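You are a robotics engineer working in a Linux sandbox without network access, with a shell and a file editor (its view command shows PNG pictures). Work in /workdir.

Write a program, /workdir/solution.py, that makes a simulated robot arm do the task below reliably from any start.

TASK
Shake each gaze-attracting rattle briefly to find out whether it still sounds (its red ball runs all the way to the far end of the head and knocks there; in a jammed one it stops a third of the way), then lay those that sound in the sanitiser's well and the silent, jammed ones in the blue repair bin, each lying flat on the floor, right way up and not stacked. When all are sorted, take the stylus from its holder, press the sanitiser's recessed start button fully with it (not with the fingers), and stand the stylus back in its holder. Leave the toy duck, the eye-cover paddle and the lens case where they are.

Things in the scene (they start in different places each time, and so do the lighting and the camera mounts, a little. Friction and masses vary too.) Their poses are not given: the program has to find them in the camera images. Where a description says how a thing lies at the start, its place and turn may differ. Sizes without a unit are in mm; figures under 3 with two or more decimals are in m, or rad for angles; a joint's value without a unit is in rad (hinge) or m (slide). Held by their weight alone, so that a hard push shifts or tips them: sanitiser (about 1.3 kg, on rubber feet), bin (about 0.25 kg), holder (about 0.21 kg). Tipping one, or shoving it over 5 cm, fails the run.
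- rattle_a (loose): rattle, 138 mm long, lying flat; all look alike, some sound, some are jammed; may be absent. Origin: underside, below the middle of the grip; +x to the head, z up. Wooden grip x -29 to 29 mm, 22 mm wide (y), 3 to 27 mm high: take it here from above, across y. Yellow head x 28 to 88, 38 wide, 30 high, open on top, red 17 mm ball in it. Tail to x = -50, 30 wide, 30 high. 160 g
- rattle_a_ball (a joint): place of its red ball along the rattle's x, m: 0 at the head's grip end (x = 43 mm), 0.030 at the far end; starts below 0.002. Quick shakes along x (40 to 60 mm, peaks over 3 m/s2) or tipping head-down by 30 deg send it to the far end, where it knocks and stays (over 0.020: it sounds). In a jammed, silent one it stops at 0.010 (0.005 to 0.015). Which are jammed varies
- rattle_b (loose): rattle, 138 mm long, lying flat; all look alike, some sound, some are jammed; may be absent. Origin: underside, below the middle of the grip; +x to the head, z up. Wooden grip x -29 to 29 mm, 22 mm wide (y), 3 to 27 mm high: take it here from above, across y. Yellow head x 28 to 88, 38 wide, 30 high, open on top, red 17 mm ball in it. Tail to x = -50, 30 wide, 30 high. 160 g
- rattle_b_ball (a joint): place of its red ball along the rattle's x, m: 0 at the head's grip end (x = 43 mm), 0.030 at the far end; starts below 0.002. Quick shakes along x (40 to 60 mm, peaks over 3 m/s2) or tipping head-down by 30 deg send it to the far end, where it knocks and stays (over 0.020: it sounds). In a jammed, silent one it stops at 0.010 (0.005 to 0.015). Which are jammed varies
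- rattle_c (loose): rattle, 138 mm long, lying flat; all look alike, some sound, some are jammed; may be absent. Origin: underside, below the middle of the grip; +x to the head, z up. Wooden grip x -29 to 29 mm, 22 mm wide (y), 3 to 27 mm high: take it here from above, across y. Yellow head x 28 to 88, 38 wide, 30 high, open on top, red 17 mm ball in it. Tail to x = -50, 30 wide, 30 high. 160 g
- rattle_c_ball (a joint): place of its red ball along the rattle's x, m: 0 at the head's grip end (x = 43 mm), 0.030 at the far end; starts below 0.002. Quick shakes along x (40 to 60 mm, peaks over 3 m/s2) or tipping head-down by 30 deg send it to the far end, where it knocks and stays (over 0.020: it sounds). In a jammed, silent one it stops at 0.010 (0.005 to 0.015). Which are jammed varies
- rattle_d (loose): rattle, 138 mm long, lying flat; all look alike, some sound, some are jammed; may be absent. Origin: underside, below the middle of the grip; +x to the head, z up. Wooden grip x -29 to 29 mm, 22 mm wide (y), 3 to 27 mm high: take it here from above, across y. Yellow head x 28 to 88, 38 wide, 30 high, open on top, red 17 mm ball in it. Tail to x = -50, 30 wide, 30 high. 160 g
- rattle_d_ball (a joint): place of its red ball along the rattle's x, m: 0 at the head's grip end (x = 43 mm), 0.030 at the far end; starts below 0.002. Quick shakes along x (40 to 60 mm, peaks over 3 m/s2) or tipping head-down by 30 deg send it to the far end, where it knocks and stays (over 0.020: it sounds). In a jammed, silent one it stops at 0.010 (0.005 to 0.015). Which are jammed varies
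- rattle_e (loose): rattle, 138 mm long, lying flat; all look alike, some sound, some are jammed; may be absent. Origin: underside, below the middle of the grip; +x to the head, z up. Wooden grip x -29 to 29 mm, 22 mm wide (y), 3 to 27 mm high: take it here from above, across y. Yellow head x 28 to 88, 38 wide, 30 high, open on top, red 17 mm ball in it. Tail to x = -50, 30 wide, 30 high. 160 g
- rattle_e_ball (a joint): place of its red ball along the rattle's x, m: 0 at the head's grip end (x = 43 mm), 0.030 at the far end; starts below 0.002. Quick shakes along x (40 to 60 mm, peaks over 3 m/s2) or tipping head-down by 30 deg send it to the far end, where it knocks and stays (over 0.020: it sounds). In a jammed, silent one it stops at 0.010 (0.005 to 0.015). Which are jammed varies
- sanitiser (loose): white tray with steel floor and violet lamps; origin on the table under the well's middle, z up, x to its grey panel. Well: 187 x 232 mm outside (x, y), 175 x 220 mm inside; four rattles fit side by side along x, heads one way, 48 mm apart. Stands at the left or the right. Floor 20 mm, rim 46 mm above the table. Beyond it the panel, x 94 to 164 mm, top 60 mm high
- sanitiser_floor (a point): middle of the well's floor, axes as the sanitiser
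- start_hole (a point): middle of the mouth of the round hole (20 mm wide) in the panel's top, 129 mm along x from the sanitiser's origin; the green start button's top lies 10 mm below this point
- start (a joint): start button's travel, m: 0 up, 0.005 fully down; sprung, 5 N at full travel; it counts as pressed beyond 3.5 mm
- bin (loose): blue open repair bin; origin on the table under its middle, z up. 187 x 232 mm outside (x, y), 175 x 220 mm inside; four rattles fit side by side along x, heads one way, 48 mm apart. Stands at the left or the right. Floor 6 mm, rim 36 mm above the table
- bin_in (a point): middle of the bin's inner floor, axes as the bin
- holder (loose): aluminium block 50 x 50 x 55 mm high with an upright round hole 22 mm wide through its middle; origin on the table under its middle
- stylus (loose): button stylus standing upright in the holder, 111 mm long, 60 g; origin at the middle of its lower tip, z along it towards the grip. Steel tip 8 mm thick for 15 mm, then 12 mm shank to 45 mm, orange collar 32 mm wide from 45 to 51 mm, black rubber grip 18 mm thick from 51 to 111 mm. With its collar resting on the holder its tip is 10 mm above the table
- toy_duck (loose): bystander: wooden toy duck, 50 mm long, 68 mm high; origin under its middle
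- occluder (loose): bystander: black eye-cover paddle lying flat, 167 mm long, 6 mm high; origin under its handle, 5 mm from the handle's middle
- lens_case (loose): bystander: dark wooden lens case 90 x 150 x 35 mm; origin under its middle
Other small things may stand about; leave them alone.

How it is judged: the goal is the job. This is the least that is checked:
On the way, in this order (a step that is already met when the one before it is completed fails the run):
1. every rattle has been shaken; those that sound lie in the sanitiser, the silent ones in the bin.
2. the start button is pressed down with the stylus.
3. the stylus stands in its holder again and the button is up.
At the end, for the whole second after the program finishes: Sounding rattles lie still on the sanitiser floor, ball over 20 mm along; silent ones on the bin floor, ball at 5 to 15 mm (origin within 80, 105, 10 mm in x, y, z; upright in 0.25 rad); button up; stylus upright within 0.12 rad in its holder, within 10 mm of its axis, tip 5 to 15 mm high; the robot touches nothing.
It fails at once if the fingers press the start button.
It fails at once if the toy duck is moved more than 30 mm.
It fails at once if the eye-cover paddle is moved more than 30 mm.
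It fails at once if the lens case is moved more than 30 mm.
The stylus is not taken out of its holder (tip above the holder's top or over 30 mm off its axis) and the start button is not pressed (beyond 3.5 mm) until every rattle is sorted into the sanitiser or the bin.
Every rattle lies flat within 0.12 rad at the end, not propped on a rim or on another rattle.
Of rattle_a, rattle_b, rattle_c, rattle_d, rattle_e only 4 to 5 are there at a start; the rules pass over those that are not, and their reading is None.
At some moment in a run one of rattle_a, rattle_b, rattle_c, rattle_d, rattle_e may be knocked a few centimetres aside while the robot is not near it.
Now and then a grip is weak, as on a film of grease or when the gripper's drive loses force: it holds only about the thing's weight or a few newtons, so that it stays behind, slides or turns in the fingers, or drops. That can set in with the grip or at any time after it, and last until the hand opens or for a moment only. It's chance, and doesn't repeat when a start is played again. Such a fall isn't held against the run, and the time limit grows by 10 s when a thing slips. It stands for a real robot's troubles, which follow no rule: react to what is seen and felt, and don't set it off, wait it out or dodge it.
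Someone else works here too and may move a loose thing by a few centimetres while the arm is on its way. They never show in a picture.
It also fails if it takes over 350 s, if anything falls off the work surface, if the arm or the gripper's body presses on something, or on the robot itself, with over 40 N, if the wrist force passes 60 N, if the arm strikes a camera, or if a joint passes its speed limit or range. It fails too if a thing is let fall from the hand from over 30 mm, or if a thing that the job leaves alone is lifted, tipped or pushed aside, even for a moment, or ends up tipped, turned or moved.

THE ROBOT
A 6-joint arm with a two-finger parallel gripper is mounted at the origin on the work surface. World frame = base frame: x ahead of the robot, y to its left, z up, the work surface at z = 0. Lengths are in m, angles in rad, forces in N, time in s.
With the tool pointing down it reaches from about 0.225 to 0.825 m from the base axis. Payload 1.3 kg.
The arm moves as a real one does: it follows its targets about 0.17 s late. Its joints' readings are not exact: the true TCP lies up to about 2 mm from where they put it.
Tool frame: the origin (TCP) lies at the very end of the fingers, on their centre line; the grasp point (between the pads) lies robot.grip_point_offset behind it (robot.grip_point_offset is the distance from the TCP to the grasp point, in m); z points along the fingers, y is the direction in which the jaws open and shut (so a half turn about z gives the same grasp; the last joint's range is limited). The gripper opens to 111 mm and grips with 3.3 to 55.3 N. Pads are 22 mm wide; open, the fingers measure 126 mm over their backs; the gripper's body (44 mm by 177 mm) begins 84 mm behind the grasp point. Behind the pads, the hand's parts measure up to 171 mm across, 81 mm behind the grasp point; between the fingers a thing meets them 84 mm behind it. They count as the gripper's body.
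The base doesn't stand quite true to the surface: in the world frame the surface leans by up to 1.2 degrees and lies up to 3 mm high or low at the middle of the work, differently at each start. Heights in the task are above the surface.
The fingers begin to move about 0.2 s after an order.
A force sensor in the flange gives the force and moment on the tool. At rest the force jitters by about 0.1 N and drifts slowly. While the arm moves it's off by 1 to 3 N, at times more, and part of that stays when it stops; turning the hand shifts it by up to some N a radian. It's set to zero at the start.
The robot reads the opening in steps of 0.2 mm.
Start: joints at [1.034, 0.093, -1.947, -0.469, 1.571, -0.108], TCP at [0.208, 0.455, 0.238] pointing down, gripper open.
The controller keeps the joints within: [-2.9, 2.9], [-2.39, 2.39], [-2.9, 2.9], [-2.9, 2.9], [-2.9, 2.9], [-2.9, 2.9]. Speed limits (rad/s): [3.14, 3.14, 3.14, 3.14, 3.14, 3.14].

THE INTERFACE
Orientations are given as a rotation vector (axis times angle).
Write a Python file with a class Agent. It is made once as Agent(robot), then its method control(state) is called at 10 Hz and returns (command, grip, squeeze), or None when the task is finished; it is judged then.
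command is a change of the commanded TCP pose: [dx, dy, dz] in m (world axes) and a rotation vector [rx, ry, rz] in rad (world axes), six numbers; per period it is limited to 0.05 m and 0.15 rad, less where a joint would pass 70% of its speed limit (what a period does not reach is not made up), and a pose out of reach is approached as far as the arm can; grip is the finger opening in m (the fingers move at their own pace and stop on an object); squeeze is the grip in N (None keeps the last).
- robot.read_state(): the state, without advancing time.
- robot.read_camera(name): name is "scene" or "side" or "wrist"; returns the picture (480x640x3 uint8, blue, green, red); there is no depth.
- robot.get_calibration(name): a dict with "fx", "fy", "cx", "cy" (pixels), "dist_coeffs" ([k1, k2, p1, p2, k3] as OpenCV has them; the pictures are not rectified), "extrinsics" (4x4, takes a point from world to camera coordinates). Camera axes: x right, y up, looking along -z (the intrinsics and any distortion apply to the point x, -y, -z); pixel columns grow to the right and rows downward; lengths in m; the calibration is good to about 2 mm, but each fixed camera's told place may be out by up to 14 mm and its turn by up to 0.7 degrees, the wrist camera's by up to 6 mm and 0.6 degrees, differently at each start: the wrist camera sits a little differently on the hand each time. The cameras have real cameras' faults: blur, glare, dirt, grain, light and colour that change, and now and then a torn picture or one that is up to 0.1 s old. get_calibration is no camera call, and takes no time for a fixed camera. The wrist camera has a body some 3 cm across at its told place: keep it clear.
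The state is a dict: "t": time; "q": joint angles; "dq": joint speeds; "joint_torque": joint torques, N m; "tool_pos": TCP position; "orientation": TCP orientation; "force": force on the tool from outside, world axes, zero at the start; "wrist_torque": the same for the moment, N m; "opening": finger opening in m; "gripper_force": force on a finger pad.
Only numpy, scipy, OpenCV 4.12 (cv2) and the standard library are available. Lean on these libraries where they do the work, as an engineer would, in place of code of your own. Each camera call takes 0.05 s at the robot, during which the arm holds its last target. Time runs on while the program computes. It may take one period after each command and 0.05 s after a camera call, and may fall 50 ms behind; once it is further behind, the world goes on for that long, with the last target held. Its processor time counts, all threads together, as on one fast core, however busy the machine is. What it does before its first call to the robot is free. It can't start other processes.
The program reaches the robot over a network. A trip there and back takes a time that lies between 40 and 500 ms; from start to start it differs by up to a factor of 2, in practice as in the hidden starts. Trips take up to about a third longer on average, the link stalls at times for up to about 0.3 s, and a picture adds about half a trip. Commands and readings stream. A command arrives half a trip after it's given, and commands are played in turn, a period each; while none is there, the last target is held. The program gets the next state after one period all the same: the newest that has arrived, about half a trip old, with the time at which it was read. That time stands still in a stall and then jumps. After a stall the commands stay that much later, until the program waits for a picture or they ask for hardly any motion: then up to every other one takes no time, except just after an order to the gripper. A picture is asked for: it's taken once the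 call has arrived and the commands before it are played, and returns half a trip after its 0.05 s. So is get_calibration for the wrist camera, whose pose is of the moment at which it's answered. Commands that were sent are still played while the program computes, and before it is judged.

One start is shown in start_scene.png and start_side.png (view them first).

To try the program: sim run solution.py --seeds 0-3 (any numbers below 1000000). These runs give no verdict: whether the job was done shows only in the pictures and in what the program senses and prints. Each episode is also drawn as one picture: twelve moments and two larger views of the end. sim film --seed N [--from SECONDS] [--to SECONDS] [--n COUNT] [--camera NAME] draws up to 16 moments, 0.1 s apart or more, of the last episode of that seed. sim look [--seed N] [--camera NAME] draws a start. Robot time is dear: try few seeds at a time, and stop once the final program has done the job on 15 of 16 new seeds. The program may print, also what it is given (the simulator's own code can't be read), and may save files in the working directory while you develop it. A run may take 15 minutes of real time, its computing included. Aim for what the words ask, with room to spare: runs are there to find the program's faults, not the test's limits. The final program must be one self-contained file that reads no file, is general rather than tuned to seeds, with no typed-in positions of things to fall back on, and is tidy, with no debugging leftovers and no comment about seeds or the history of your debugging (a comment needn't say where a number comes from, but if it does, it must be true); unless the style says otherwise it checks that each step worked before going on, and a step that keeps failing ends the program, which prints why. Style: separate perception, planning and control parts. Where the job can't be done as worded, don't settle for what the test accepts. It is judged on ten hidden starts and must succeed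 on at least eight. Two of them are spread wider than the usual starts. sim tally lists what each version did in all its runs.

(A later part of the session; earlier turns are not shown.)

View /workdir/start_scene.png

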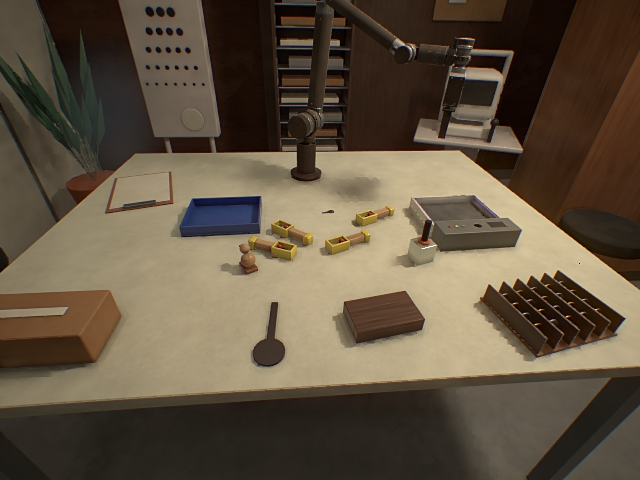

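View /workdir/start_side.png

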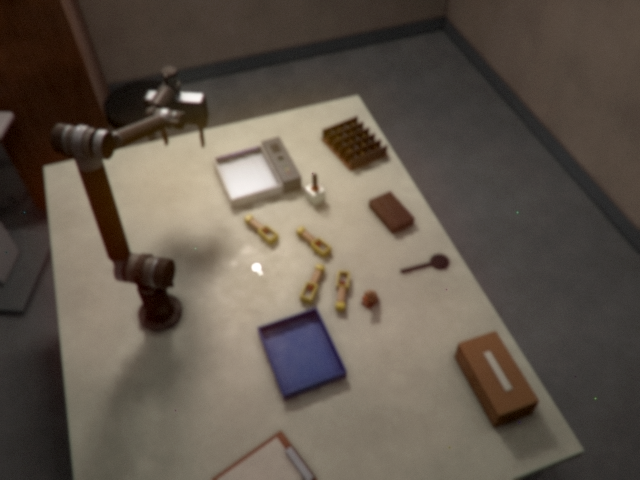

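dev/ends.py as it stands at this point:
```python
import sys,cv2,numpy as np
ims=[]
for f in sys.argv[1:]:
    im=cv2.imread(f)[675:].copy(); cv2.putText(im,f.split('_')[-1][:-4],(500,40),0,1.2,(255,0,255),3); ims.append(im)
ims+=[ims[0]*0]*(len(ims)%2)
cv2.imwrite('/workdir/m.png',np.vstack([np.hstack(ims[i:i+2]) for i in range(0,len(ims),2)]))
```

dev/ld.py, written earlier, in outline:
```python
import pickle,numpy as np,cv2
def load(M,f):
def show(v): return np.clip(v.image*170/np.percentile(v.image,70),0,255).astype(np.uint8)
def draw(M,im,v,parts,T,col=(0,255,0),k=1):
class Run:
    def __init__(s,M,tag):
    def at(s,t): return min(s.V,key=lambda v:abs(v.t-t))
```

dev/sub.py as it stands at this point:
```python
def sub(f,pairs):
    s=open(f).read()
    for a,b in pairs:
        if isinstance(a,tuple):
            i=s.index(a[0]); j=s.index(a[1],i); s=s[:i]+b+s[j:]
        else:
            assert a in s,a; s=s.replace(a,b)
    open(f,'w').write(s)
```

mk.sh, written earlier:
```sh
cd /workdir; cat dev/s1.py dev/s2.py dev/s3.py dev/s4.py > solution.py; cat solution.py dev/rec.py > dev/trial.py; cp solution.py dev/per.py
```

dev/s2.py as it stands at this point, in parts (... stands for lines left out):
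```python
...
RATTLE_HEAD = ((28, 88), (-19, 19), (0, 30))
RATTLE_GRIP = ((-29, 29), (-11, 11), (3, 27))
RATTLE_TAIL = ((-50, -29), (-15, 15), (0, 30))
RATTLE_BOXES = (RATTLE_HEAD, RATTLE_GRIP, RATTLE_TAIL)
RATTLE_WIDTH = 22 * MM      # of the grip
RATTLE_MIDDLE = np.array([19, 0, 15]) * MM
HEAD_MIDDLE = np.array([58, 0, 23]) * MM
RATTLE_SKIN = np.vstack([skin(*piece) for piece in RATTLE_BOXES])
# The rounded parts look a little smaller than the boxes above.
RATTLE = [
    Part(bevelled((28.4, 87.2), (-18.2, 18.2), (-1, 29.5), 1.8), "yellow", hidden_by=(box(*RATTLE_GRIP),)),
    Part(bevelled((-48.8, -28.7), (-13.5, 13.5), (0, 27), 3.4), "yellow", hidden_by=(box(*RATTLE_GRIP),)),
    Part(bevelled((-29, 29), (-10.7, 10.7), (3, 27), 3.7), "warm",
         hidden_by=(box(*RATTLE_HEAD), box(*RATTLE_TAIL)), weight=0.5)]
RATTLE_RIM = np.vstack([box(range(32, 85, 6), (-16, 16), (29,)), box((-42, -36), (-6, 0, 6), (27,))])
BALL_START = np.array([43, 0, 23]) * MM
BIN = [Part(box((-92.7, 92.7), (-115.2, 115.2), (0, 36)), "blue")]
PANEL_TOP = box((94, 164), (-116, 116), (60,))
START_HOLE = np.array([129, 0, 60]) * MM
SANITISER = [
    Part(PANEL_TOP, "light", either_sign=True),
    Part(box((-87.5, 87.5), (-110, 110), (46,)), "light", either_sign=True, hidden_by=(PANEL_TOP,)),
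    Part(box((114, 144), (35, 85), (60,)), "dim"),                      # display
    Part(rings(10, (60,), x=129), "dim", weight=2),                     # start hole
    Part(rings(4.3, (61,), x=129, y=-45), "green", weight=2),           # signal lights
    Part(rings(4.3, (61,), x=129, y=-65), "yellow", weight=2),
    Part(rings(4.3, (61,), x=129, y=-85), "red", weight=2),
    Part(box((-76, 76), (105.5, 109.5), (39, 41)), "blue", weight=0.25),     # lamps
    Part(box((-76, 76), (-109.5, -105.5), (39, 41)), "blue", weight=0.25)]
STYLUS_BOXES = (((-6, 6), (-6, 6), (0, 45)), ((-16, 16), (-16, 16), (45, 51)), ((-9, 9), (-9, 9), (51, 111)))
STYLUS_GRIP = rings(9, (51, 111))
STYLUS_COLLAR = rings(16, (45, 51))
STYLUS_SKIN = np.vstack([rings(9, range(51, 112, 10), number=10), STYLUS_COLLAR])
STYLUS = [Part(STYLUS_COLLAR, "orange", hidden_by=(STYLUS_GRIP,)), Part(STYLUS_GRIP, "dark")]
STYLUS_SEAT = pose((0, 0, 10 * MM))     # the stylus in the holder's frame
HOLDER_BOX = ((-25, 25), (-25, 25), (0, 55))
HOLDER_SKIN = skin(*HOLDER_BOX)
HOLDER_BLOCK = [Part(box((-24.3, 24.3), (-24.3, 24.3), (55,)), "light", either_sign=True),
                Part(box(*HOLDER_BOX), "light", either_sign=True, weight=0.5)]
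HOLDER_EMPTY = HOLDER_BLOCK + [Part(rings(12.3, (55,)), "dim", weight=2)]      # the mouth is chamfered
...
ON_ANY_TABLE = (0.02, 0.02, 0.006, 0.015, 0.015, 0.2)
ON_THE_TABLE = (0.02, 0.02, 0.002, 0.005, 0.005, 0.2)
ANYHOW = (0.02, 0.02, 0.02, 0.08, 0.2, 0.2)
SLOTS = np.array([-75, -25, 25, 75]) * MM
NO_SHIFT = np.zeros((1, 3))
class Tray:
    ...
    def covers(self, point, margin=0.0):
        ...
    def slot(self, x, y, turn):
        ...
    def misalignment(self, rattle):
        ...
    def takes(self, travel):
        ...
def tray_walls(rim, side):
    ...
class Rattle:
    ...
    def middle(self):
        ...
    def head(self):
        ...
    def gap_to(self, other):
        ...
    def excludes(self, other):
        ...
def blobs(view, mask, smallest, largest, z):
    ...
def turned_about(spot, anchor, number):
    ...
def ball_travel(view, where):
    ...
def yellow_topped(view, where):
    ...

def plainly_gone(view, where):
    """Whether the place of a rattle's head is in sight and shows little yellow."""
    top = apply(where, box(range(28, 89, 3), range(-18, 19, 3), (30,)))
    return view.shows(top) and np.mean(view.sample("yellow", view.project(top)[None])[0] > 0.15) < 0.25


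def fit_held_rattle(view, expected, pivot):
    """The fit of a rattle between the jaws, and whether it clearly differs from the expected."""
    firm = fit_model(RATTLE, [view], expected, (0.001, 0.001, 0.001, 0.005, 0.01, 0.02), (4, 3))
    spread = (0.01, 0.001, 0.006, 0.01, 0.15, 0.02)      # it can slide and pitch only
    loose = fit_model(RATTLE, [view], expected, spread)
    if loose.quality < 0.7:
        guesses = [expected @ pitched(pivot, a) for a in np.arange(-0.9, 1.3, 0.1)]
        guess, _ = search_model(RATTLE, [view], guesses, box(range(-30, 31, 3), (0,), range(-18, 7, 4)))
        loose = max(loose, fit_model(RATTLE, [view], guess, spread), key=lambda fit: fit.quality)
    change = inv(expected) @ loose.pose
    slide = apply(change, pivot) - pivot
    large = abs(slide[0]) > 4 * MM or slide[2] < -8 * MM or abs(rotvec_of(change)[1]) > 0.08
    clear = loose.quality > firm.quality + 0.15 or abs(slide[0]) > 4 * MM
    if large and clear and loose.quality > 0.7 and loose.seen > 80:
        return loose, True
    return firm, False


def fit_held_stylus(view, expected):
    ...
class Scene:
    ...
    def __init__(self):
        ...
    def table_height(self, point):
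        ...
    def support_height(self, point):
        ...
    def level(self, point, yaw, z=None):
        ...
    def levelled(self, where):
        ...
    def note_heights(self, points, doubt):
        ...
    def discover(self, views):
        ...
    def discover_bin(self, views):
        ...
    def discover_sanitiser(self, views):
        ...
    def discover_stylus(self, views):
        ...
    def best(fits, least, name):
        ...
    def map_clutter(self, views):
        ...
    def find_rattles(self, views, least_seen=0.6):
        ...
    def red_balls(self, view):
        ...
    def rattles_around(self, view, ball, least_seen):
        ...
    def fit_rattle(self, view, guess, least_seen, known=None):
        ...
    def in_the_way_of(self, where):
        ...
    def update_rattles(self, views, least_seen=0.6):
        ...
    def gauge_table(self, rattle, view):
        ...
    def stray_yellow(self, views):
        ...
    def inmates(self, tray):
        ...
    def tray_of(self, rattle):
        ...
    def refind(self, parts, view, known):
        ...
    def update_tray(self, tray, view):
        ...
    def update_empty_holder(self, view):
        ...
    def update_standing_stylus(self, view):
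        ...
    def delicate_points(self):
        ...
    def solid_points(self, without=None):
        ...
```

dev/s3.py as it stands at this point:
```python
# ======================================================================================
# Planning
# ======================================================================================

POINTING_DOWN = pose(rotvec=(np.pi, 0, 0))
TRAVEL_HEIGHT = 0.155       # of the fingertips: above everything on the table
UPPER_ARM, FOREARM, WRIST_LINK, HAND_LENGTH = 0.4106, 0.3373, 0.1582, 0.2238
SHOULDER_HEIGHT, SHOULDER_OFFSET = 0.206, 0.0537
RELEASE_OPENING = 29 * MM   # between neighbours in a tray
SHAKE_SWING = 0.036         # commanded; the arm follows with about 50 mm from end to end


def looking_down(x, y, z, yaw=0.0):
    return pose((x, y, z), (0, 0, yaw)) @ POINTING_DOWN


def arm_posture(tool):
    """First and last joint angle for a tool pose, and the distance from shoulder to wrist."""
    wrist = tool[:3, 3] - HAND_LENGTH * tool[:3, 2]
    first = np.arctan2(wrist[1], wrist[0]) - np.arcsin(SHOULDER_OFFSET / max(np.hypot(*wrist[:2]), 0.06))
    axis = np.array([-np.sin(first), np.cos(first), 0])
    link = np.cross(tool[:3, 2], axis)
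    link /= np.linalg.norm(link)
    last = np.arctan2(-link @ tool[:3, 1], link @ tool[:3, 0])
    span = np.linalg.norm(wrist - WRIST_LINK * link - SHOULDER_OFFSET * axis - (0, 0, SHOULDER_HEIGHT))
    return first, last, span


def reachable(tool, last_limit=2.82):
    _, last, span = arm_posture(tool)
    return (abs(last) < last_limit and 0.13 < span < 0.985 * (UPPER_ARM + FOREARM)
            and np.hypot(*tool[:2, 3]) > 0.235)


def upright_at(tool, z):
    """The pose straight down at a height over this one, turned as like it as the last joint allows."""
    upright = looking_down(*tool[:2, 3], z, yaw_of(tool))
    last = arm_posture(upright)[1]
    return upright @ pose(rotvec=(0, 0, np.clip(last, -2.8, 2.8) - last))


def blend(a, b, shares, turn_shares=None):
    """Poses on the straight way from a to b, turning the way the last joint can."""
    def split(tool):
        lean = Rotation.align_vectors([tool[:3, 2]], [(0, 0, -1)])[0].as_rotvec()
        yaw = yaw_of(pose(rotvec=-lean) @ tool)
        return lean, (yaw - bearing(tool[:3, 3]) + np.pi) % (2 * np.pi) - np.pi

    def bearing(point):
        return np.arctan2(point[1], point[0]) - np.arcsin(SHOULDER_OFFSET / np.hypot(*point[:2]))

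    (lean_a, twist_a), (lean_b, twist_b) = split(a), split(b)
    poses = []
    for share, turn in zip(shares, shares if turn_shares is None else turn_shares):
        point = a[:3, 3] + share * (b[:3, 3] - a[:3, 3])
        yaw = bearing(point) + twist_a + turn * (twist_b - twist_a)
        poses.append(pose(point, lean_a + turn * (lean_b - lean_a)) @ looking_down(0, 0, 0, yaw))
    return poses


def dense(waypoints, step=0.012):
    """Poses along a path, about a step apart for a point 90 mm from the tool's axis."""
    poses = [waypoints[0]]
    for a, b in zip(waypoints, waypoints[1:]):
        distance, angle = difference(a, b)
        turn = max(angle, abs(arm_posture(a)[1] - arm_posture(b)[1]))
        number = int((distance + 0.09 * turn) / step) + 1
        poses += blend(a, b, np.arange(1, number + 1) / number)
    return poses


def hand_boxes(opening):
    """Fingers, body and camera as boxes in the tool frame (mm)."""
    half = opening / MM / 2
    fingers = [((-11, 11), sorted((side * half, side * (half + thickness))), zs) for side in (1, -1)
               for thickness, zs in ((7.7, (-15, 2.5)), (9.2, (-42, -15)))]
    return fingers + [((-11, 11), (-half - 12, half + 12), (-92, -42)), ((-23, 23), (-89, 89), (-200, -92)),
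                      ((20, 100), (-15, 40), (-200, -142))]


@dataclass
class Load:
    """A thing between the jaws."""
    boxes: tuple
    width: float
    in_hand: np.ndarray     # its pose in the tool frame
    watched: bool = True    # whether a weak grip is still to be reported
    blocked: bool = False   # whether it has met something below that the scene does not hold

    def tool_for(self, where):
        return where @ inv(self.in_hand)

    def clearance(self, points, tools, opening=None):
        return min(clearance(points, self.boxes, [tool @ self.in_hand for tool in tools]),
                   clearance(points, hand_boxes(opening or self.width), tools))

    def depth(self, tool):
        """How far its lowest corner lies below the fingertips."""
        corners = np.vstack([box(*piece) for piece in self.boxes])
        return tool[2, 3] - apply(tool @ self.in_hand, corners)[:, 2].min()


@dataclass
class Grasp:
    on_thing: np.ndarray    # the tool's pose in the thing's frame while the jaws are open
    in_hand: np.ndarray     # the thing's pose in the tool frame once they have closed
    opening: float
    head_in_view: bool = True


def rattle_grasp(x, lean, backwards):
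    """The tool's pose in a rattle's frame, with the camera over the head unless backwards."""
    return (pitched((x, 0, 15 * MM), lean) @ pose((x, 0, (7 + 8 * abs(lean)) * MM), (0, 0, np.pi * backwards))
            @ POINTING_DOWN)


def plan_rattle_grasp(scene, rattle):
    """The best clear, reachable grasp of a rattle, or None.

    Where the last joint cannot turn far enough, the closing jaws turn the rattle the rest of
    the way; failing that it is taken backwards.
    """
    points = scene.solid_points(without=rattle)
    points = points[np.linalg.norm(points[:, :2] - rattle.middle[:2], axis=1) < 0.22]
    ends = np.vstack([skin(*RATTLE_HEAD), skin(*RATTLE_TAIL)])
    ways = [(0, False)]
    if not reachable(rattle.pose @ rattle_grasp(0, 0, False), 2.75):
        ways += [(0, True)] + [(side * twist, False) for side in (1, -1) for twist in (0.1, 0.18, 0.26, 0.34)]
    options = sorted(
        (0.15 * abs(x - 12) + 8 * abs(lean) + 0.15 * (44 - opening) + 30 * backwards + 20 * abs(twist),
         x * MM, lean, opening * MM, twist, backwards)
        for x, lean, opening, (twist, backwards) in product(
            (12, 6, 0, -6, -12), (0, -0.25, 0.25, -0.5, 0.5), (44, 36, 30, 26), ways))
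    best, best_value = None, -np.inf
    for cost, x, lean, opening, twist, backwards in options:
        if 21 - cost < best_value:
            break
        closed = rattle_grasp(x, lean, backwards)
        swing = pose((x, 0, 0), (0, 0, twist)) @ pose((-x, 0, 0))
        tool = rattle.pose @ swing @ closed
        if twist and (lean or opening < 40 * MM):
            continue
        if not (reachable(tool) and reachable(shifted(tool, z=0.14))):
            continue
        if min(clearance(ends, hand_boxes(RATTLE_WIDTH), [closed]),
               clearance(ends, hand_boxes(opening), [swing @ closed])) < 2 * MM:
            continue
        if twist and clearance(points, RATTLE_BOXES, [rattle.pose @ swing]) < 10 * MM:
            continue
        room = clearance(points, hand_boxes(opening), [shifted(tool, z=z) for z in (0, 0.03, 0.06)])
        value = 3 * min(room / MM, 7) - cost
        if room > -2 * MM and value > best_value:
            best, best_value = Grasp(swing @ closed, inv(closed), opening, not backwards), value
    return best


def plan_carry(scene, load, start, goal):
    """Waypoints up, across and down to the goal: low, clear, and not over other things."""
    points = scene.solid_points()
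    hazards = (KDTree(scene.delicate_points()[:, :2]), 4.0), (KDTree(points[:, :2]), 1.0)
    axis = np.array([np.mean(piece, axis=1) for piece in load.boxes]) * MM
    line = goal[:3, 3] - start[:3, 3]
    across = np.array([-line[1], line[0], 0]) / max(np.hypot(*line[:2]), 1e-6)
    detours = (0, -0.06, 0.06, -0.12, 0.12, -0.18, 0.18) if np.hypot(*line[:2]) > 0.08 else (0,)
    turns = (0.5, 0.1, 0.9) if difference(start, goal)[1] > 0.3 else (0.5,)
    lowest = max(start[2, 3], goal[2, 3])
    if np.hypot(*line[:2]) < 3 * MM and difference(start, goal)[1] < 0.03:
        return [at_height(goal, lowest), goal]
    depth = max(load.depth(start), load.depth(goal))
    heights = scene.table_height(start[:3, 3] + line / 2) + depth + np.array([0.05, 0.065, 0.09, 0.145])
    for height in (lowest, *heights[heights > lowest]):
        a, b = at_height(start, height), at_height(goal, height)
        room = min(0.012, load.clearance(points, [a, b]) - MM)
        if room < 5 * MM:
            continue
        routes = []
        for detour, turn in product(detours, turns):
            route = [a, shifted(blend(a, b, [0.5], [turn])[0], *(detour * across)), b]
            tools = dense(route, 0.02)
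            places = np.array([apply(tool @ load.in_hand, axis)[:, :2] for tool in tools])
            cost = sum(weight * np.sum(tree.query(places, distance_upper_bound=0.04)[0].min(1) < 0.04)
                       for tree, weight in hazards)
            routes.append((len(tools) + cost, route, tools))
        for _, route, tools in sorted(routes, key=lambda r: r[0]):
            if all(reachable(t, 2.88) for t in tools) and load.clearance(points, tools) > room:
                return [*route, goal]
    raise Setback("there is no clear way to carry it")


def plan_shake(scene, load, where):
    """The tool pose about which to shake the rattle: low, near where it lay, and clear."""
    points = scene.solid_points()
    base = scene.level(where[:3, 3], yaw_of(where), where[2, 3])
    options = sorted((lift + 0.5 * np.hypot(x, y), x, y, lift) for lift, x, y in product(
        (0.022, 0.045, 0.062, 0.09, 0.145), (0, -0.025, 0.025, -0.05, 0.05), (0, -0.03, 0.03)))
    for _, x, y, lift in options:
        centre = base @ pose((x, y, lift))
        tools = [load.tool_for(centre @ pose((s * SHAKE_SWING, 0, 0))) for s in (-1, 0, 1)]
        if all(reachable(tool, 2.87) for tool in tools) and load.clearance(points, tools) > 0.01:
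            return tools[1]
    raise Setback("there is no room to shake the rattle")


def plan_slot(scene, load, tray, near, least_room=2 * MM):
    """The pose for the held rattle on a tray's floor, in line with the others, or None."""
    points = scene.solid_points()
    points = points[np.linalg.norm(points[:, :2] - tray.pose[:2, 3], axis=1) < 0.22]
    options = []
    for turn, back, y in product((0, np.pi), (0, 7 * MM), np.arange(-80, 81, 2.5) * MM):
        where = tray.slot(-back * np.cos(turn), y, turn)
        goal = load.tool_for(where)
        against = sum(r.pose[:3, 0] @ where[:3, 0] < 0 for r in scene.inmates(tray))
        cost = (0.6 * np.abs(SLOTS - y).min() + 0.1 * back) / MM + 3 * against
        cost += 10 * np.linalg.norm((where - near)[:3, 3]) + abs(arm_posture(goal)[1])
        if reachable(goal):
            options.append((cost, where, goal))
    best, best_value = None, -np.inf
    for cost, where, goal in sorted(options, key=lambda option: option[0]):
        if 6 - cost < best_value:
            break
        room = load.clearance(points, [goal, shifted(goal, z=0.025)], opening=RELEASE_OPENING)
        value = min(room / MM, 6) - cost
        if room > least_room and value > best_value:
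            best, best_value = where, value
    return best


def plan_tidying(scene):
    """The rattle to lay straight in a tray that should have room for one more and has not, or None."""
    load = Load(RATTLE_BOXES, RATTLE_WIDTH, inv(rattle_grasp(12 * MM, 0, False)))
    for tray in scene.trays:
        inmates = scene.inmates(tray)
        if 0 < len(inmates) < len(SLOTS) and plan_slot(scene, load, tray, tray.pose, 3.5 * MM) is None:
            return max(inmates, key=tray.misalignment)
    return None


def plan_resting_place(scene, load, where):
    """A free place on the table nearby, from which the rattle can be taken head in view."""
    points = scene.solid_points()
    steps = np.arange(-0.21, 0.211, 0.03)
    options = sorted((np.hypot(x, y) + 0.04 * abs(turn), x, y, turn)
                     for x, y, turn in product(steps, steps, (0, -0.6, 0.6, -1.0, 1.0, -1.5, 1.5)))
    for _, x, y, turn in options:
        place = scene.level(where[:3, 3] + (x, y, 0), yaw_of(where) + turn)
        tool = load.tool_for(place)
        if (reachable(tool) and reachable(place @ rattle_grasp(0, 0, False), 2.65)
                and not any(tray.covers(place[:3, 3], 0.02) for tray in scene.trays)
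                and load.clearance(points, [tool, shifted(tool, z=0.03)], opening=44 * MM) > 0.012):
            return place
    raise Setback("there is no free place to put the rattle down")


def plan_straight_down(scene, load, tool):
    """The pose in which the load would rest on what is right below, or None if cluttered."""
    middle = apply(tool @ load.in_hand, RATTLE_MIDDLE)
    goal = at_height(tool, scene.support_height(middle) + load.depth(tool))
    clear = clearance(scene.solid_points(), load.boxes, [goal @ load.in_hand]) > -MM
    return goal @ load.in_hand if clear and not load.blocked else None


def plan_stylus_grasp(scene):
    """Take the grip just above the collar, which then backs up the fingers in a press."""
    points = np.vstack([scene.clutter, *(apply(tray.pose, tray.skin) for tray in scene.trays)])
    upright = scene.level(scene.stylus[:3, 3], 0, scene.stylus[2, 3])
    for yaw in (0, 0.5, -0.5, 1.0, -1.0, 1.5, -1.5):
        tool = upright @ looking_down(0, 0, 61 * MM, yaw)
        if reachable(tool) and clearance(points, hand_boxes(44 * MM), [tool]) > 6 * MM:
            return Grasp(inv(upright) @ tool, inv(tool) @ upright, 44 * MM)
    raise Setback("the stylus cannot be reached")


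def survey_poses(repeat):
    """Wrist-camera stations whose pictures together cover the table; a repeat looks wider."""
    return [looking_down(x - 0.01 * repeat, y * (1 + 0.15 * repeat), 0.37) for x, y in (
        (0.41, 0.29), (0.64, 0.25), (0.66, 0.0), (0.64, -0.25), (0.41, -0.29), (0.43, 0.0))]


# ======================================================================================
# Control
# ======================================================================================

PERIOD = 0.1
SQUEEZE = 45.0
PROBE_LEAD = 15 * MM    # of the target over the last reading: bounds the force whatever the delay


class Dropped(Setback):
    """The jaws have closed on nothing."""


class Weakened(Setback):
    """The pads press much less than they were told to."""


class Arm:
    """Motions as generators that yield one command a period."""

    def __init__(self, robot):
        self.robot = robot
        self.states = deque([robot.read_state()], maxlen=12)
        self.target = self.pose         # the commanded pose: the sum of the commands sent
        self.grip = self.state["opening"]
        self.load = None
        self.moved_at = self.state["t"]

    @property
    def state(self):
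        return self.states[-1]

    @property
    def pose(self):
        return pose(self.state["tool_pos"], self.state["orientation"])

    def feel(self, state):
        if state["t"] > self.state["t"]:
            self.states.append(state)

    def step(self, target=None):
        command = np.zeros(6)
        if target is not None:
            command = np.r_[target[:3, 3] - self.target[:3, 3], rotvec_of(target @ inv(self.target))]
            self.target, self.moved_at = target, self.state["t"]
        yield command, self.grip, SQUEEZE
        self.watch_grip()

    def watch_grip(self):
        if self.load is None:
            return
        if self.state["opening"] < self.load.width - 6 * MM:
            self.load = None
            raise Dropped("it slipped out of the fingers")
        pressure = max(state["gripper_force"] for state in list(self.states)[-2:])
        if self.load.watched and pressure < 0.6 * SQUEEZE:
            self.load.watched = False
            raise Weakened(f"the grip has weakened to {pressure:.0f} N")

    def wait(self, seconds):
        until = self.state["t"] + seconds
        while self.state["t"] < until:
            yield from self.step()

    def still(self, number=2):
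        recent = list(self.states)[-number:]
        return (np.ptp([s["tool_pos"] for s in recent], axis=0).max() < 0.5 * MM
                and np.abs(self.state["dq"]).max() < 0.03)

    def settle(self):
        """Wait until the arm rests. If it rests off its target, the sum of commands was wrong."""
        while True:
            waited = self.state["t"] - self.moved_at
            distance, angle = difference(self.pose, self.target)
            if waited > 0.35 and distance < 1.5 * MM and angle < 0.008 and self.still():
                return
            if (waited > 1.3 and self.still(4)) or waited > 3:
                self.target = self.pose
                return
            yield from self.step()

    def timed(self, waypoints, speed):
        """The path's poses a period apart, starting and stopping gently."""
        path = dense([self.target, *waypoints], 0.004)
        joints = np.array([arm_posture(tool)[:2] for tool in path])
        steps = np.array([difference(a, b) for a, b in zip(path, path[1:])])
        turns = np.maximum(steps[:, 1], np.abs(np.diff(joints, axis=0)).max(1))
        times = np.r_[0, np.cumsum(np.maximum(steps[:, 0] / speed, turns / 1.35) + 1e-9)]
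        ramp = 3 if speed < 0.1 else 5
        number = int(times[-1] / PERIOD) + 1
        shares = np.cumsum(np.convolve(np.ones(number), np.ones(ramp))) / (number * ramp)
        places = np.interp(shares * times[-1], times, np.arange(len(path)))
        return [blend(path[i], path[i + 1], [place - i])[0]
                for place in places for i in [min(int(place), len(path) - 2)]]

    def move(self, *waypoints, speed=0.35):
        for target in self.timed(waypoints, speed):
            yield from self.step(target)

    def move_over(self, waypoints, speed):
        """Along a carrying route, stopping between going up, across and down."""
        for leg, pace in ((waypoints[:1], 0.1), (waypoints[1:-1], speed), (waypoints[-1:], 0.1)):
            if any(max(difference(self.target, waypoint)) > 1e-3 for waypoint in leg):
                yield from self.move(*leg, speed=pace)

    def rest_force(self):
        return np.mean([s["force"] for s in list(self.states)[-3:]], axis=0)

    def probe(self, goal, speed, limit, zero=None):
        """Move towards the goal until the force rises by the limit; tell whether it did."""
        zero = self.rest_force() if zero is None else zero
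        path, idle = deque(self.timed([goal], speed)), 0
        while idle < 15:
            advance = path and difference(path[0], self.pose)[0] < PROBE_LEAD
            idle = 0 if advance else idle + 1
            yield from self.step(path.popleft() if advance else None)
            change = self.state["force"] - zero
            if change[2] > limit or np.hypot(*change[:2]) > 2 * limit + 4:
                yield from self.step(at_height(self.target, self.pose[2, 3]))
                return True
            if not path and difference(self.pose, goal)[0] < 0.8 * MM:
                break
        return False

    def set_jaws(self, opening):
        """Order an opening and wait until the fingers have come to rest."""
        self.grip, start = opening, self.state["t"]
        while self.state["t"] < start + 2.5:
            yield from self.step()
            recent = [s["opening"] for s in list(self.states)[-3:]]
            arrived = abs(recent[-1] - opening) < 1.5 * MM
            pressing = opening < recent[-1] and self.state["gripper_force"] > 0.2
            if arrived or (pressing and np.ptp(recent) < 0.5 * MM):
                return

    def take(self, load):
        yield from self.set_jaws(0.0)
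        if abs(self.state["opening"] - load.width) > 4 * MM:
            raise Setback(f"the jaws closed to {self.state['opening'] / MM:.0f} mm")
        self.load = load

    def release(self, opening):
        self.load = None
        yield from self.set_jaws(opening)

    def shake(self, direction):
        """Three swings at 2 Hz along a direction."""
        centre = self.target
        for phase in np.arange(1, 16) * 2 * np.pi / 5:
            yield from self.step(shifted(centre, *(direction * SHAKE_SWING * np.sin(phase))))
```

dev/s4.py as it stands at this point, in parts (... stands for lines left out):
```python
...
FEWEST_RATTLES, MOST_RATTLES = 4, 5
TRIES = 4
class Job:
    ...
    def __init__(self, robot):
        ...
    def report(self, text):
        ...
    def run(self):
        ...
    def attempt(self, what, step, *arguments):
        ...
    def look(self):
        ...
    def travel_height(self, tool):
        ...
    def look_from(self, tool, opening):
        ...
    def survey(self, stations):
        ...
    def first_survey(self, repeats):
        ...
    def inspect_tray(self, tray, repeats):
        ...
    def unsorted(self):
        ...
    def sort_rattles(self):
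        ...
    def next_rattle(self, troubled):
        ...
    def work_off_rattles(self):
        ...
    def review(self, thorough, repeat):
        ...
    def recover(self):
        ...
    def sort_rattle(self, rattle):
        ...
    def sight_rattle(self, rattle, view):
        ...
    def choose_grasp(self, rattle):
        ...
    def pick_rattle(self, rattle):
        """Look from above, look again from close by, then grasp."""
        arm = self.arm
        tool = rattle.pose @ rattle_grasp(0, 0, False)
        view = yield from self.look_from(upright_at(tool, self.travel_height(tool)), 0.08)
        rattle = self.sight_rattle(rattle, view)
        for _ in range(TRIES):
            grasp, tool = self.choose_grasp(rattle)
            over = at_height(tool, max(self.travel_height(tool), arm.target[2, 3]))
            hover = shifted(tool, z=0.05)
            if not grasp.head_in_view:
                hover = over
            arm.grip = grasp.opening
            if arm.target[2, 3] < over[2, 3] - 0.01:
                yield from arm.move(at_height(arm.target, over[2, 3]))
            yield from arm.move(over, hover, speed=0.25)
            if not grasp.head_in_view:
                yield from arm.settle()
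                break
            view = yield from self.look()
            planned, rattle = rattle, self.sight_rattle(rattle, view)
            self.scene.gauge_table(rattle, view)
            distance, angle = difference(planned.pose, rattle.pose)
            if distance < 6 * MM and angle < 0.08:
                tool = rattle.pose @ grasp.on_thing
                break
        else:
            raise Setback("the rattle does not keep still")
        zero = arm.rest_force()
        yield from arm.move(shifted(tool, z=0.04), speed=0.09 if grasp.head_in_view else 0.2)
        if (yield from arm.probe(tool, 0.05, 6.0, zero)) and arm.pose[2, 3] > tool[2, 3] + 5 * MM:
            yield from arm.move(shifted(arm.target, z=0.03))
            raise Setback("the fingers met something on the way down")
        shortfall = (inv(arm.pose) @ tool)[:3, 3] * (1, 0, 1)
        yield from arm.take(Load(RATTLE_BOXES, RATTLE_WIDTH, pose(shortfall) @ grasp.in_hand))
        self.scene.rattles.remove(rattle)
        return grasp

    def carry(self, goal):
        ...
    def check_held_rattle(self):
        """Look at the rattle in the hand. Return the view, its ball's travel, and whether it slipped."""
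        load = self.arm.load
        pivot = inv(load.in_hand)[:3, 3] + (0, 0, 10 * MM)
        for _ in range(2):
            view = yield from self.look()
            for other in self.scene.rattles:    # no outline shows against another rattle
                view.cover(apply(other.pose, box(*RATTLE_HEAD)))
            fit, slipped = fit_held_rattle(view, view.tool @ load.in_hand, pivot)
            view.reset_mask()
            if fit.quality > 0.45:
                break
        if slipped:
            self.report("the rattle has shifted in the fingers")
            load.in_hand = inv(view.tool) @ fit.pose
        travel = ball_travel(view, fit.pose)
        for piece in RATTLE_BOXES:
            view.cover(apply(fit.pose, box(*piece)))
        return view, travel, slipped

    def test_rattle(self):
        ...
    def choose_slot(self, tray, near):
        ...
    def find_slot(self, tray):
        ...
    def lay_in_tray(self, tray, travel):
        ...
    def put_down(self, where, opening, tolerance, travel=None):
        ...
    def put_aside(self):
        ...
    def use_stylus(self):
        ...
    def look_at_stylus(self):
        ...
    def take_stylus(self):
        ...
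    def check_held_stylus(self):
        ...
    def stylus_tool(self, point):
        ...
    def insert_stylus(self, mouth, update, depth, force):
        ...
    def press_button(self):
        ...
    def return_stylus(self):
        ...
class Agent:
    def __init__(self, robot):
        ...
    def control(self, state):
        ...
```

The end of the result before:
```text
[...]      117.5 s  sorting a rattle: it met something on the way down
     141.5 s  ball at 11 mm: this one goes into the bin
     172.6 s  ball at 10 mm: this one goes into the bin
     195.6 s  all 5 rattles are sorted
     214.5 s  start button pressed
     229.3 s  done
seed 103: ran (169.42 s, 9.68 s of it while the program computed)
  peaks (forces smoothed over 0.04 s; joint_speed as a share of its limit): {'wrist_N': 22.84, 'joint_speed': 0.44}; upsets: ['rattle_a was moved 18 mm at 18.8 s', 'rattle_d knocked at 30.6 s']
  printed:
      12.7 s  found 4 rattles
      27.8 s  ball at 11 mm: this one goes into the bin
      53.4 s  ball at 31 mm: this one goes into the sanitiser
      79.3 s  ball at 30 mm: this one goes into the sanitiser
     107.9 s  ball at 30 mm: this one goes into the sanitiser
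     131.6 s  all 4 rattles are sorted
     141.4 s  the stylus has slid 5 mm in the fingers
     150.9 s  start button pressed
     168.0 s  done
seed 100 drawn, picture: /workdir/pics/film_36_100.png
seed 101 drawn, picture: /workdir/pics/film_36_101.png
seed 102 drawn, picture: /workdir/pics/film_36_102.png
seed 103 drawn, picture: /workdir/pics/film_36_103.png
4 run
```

```bash
cd /workdir; python3 dev/ends.py pics/film_36_10{0,1,2,3}.png; sim film --seed 102 --from 111 --to 122 --n 12 --camera wrist
```

View /workdir/m.png

```text
picture: /workdir/pics/part_0_102.png
```

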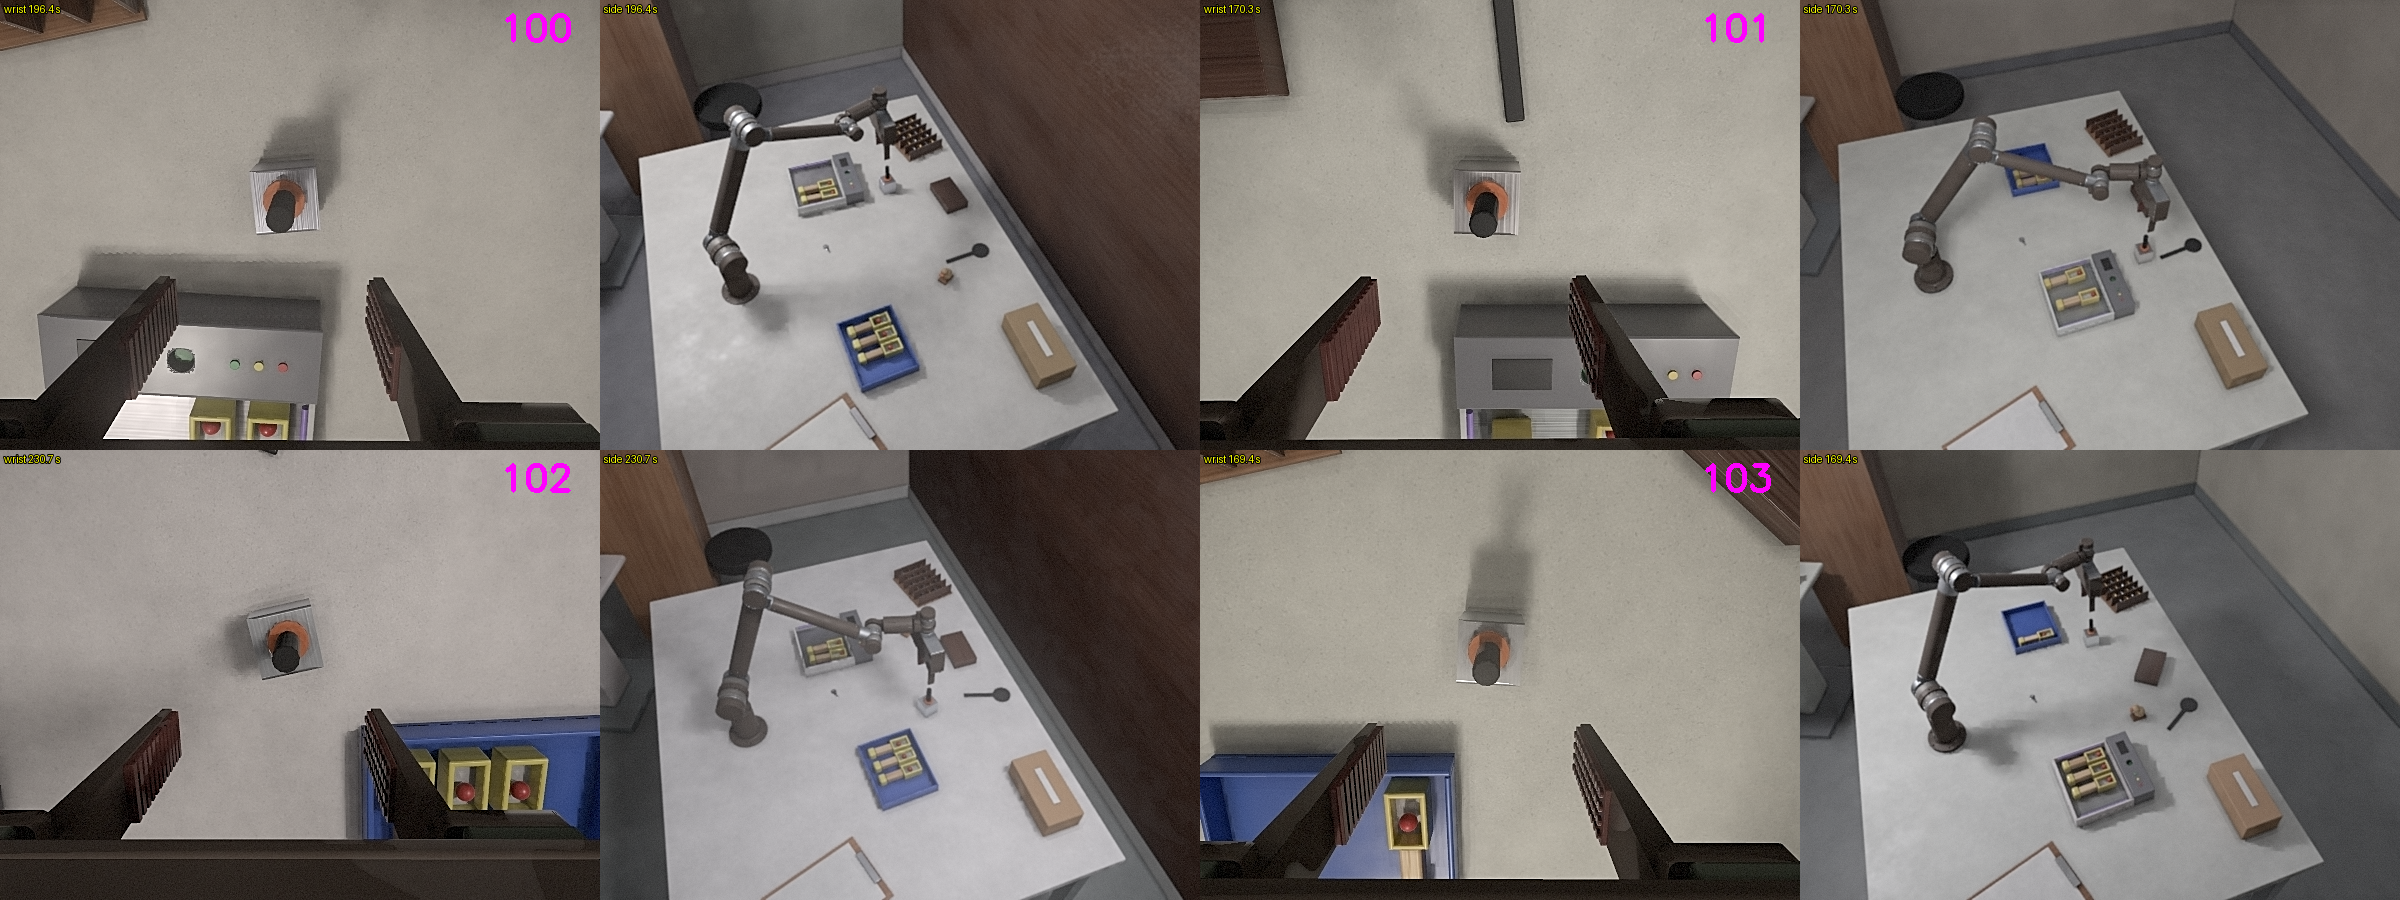

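View /workdir/pics/part_0_102.png

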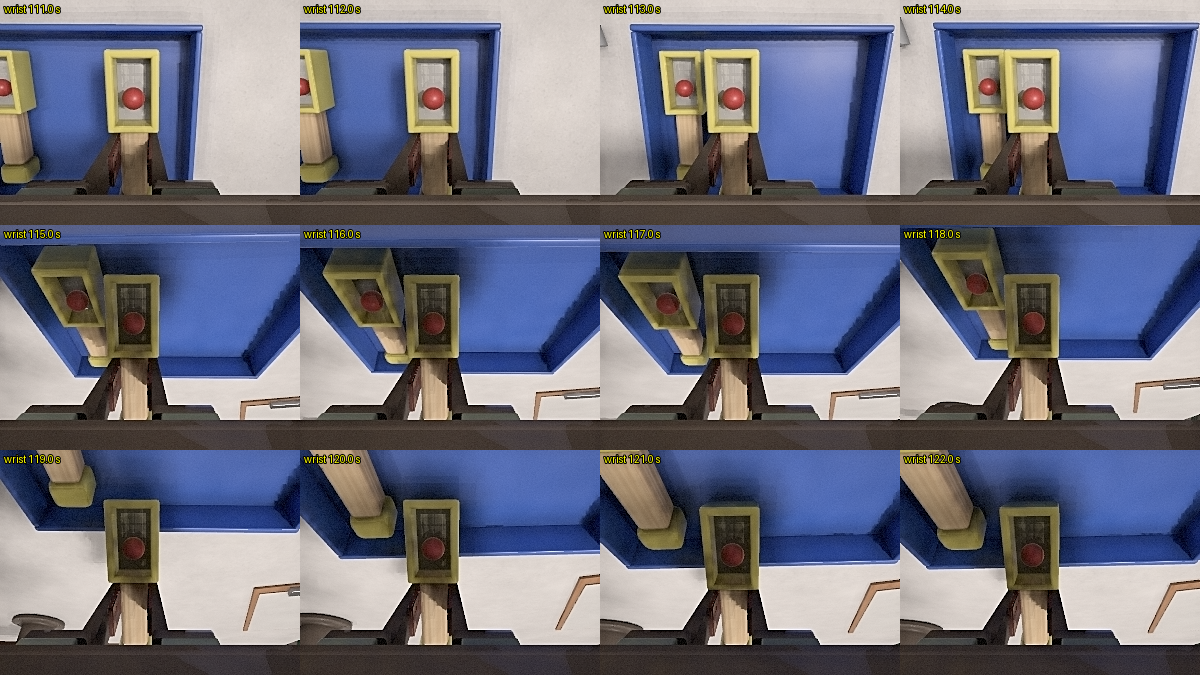

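```bash
cd /workdir; cat > dev/b12.py <<'E'
import sys; sys.path.insert(0,'dev')
import per as M; from per import *; from ld import *
import pickle
G=box(range(30,87,2),range(-17,18,1),(29,))
pat=lambda v,T: v.sample('yellow',v.project(apply(T,G))[None])[0][0]
out=[]
for tag in sys.argv[1:]:
    r=Run(M,tag); ref=None
    for v in r.V[6:]:
        if not .020<v.opening<.024: ref=None; continue
        E=v.tool@inv(rattle_grasp(.012,0,False)); p=pat(v,E)
        f,s=fit_held_rattle(v,E,np.array((.012,0,.015)))
        if ref is not None:
            out.append([int(tag),v.t,np.corrcoef(p,ref)[0,1]]+[np.corrcoef(pat(v,E@D),ref)[0,1] for D in (pitched((.012,0,.015),.1),pitched((.012,0,.015),.2),pitched((.012,0,.015),.35),pose((.004,0,0)),pose((0,0,-.01)))])
        elif s: print('first view slipped',tag,v.t,f.quality,(inv(E)@f.pose)[:3,3]*1e3,rotvec_of(inv(E)@f.pose))
        ref=p
pickle.dump(out,open('dev/ncc_%s.pkl'%sys.argv[1],'wb'))
E
(python3 dev/b12.py 95712 41713 50171 97719 & python3 dev/b12.py 26615 44710 86162 78323 & python3 dev/b12.py 70328 49469 05977 17280 & python3 dev/b12.py 76705 21112 25053 44072 & wait) 2>&1 | tail -20; python3 - <<'E'
import pickle,glob,numpy as np
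np.set_printoptions(precision=2,suppress=True,linewidth=170)
R=np.vstack([pickle.load(open(f,'rb')) for f in glob.glob('/workdir/dev/ncc_*.pkl')]); print(len(R))
print(np.percentile(R[:,2:],[0,2,10,50,90,100],axis=0)); print(R[R[:,2]<.88])
E
```

```text
first view slipped 49469 122.5417 0.966804979253112 [-5.5889  0.5364 -0.049 ] [-0.0011  0.4469 -0.007 ]
first view slipped 50171 65.3333 0.8778625954198473 [ 7.677  -0.1373 -3.6492] [ 0.0002 -0.1892  0.0084]
first view slipped 78323 50.7667 0.828125 [ 4.3171 -0.1813 -2.1609] [-0.0006 -0.2431  0.0028]
first view slipped 44072 54.1167 0.8666666666666667 [2.6499 0.0085 2.3225] [ 0.0015  0.2517 -0.0019]
170
[[0.8  0.73 0.51 0.3  0.47 0.6 ]
 [0.85 0.78 0.65 0.49 0.58 0.72]
 [0.93 0.84 0.76 0.68 0.6  0.82]
 [0.99 0.93 0.85 0.78 0.69 0.9 ]
 [1.   0.95 0.88 0.82 0.76 0.93]
 [1.   0.96 0.92 0.88 0.82 0.95]]
[[78323.      29.25     0.85     0.8      0.72     0.62     0.62     0.75]
 [78323.      57.7      0.84     0.77     0.71     0.68     0.56     0.78]
 [78323.      60.11     0.86     0.77     0.7      0.65     0.57     0.76]
 [76705.      57.42     0.85     0.73     0.61     0.58     0.47     0.73]
 [21112.      63.33     0.8      0.82     0.77     0.77     0.58     0.86]]
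```

```bash
cd /workdir; cat > dev/e7.py <<'E'
import sys,re; sys.path.insert(0,'dev')
from sub import sub
sub('dev/s2.py',[
('''def fit_held_rattle(view, expected, pivot):
    """The fit of a rattle between the jaws, and whether it clearly differs from the expected."""
''','''def head_pattern(view, where):
    """How yellow the top of a rattle's head is, place by place."""
    return view.sample("yellow", view.project(apply(where, HEAD_TOP))[None])[0]


def fit_held_rattle(view, expected, pivot, pattern):
    """The fit of a rattle between the jaws, and whether it has slipped from the expected pose.

    Things behind it can mislead the outline, so the pattern of its head must have moved too.
    """
    def likeness(where):
        return cv2.matchTemplate(head_pattern(view, where), pattern, cv2.TM_CCOEFF_NORMED)[0, 0]

'''),
(("    clear = loose.quality > firm","        return loose, True"),'''    if large and loose.quality > max(0.7, firm.quality) and likeness(loose.pose) > likeness(expected) + 0.04:
'''),
('''    top = apply(where, box(range(28, 89, 3), range(-18, 19, 3), (30,)))
    return view.shows(top) and np.mean(view.sample("yellow", view.project(top)[None])[0] > 0.15) < 0.25
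''','''    return view.shows(apply(where, HEAD_TOP)) and np.mean(head_pattern(view, where) > 0.15) < 0.25
'''),
("RATTLE_SKIN =","HEAD_TOP = box(range(29, 88, 2), range(-18, 19), (29,))\nRATTLE_SKIN ="),
])
sub('dev/s3.py',[("    watched: bool = True","    pattern: np.ndarray = None      # of a rattle's head, when last seen\n    watched: bool = True"),])
sub('dev/s4.py',[
("        yield from arm.take(Load(RATTLE_BOXES, RATTLE_WIDTH, pose(shortfall) @ grasp.in_hand))\n",
 "        yield from arm.take(Load(RATTLE_BOXES, RATTLE_WIDTH, pose(shortfall) @ grasp.in_hand,\n                                 head_pattern(view, rattle.pose)))\n"),
("load.in_hand, pivot)","load.in_hand, pivot, load.pattern)"),
("        travel = ball_travel(view, fit.pose)\n","        load.pattern = head_pattern(view, view.tool @ load.in_hand)\n        travel = ball_travel(view, fit.pose)\n"),
])
E
python3 dev/e7.py; sh dev/mk.sh; cat > dev/b13.py <<'E'
import sys; sys.path.insert(0,'dev')
import per as M; from per import *; from ld import *
np.set_printoptions(precision=2)
piv=np.array((.012,0,.015)); n=0; hit=np.zeros(5); tot=0
for tag in sys.argv[1:]:
    r=Run(M,tag); sc=Scene(); sc.discover(r.V[:6]); sc.plane=r.d['plane']; ref=None
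    for v in r.V[6:]:
        if .025<v.opening<.05:
            F=sc.find_rattles([v])
            if F: x=min(F,key=lambda x:np.linalg.norm(x.middle-v.tool[:3,3])); ref=head_pattern(v,x.pose); H=inv(rattle_grasp(.012,0,False)); first=True
        if not .020<v.opening<.024 or ref is None: continue
        f,s=fit_held_rattle(v,v.tool@H,piv,ref); n+=1
        if s: print('slipped',tag,v.t,first,'%.2f'%f.quality,(inv(v.tool@H)@f.pose)[:3,3]*1e3,rotvec_of(inv(v.tool@H)@f.pose)); H=inv(v.tool)@f.pose
        elif n%3==0:
            tot+=1
            for k,D in enumerate((pitched(piv,-.15),pitched(piv,-.3),pitched(piv,.3),pose((.007,0,0)),pitched(piv,-.6))): hit[k]+=fit_held_rattle(v,v.tool@H@D,piv,ref)[1]
        ref=head_pattern(v,v.tool@H); first=False
print(n,tot,hit)
E
(python3 dev/b13.py 95712 41713 50171 97719 & python3 dev/b13.py 26615 44710 86162 78323 & python3 dev/b13.py 70328 49469 05977 17280 & python3 dev/b13.py 76705 21112 25053 44072 & wait) 2>&1 | tail -30
```

```text
58 19 [16. 15. 16. 12. 18.]
slipped 49469 122.5417 True 0.97 [-5.59  0.54 -0.05] [-0.    0.45 -0.01]
67 22 [15. 19. 17. 15. 22.]
slipped 44072 54.1167 True 0.87 [2.65 0.01 2.32] [ 0.    0.25 -0.  ]
66 22 [20. 21. 20. 13. 21.]
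slipped 50171 65.3333 True 0.88 [ 7.68 -0.14 -3.65] [ 0.   -0.19  0.01]
56 17 [15. 15. 14. 12. 16.]
```

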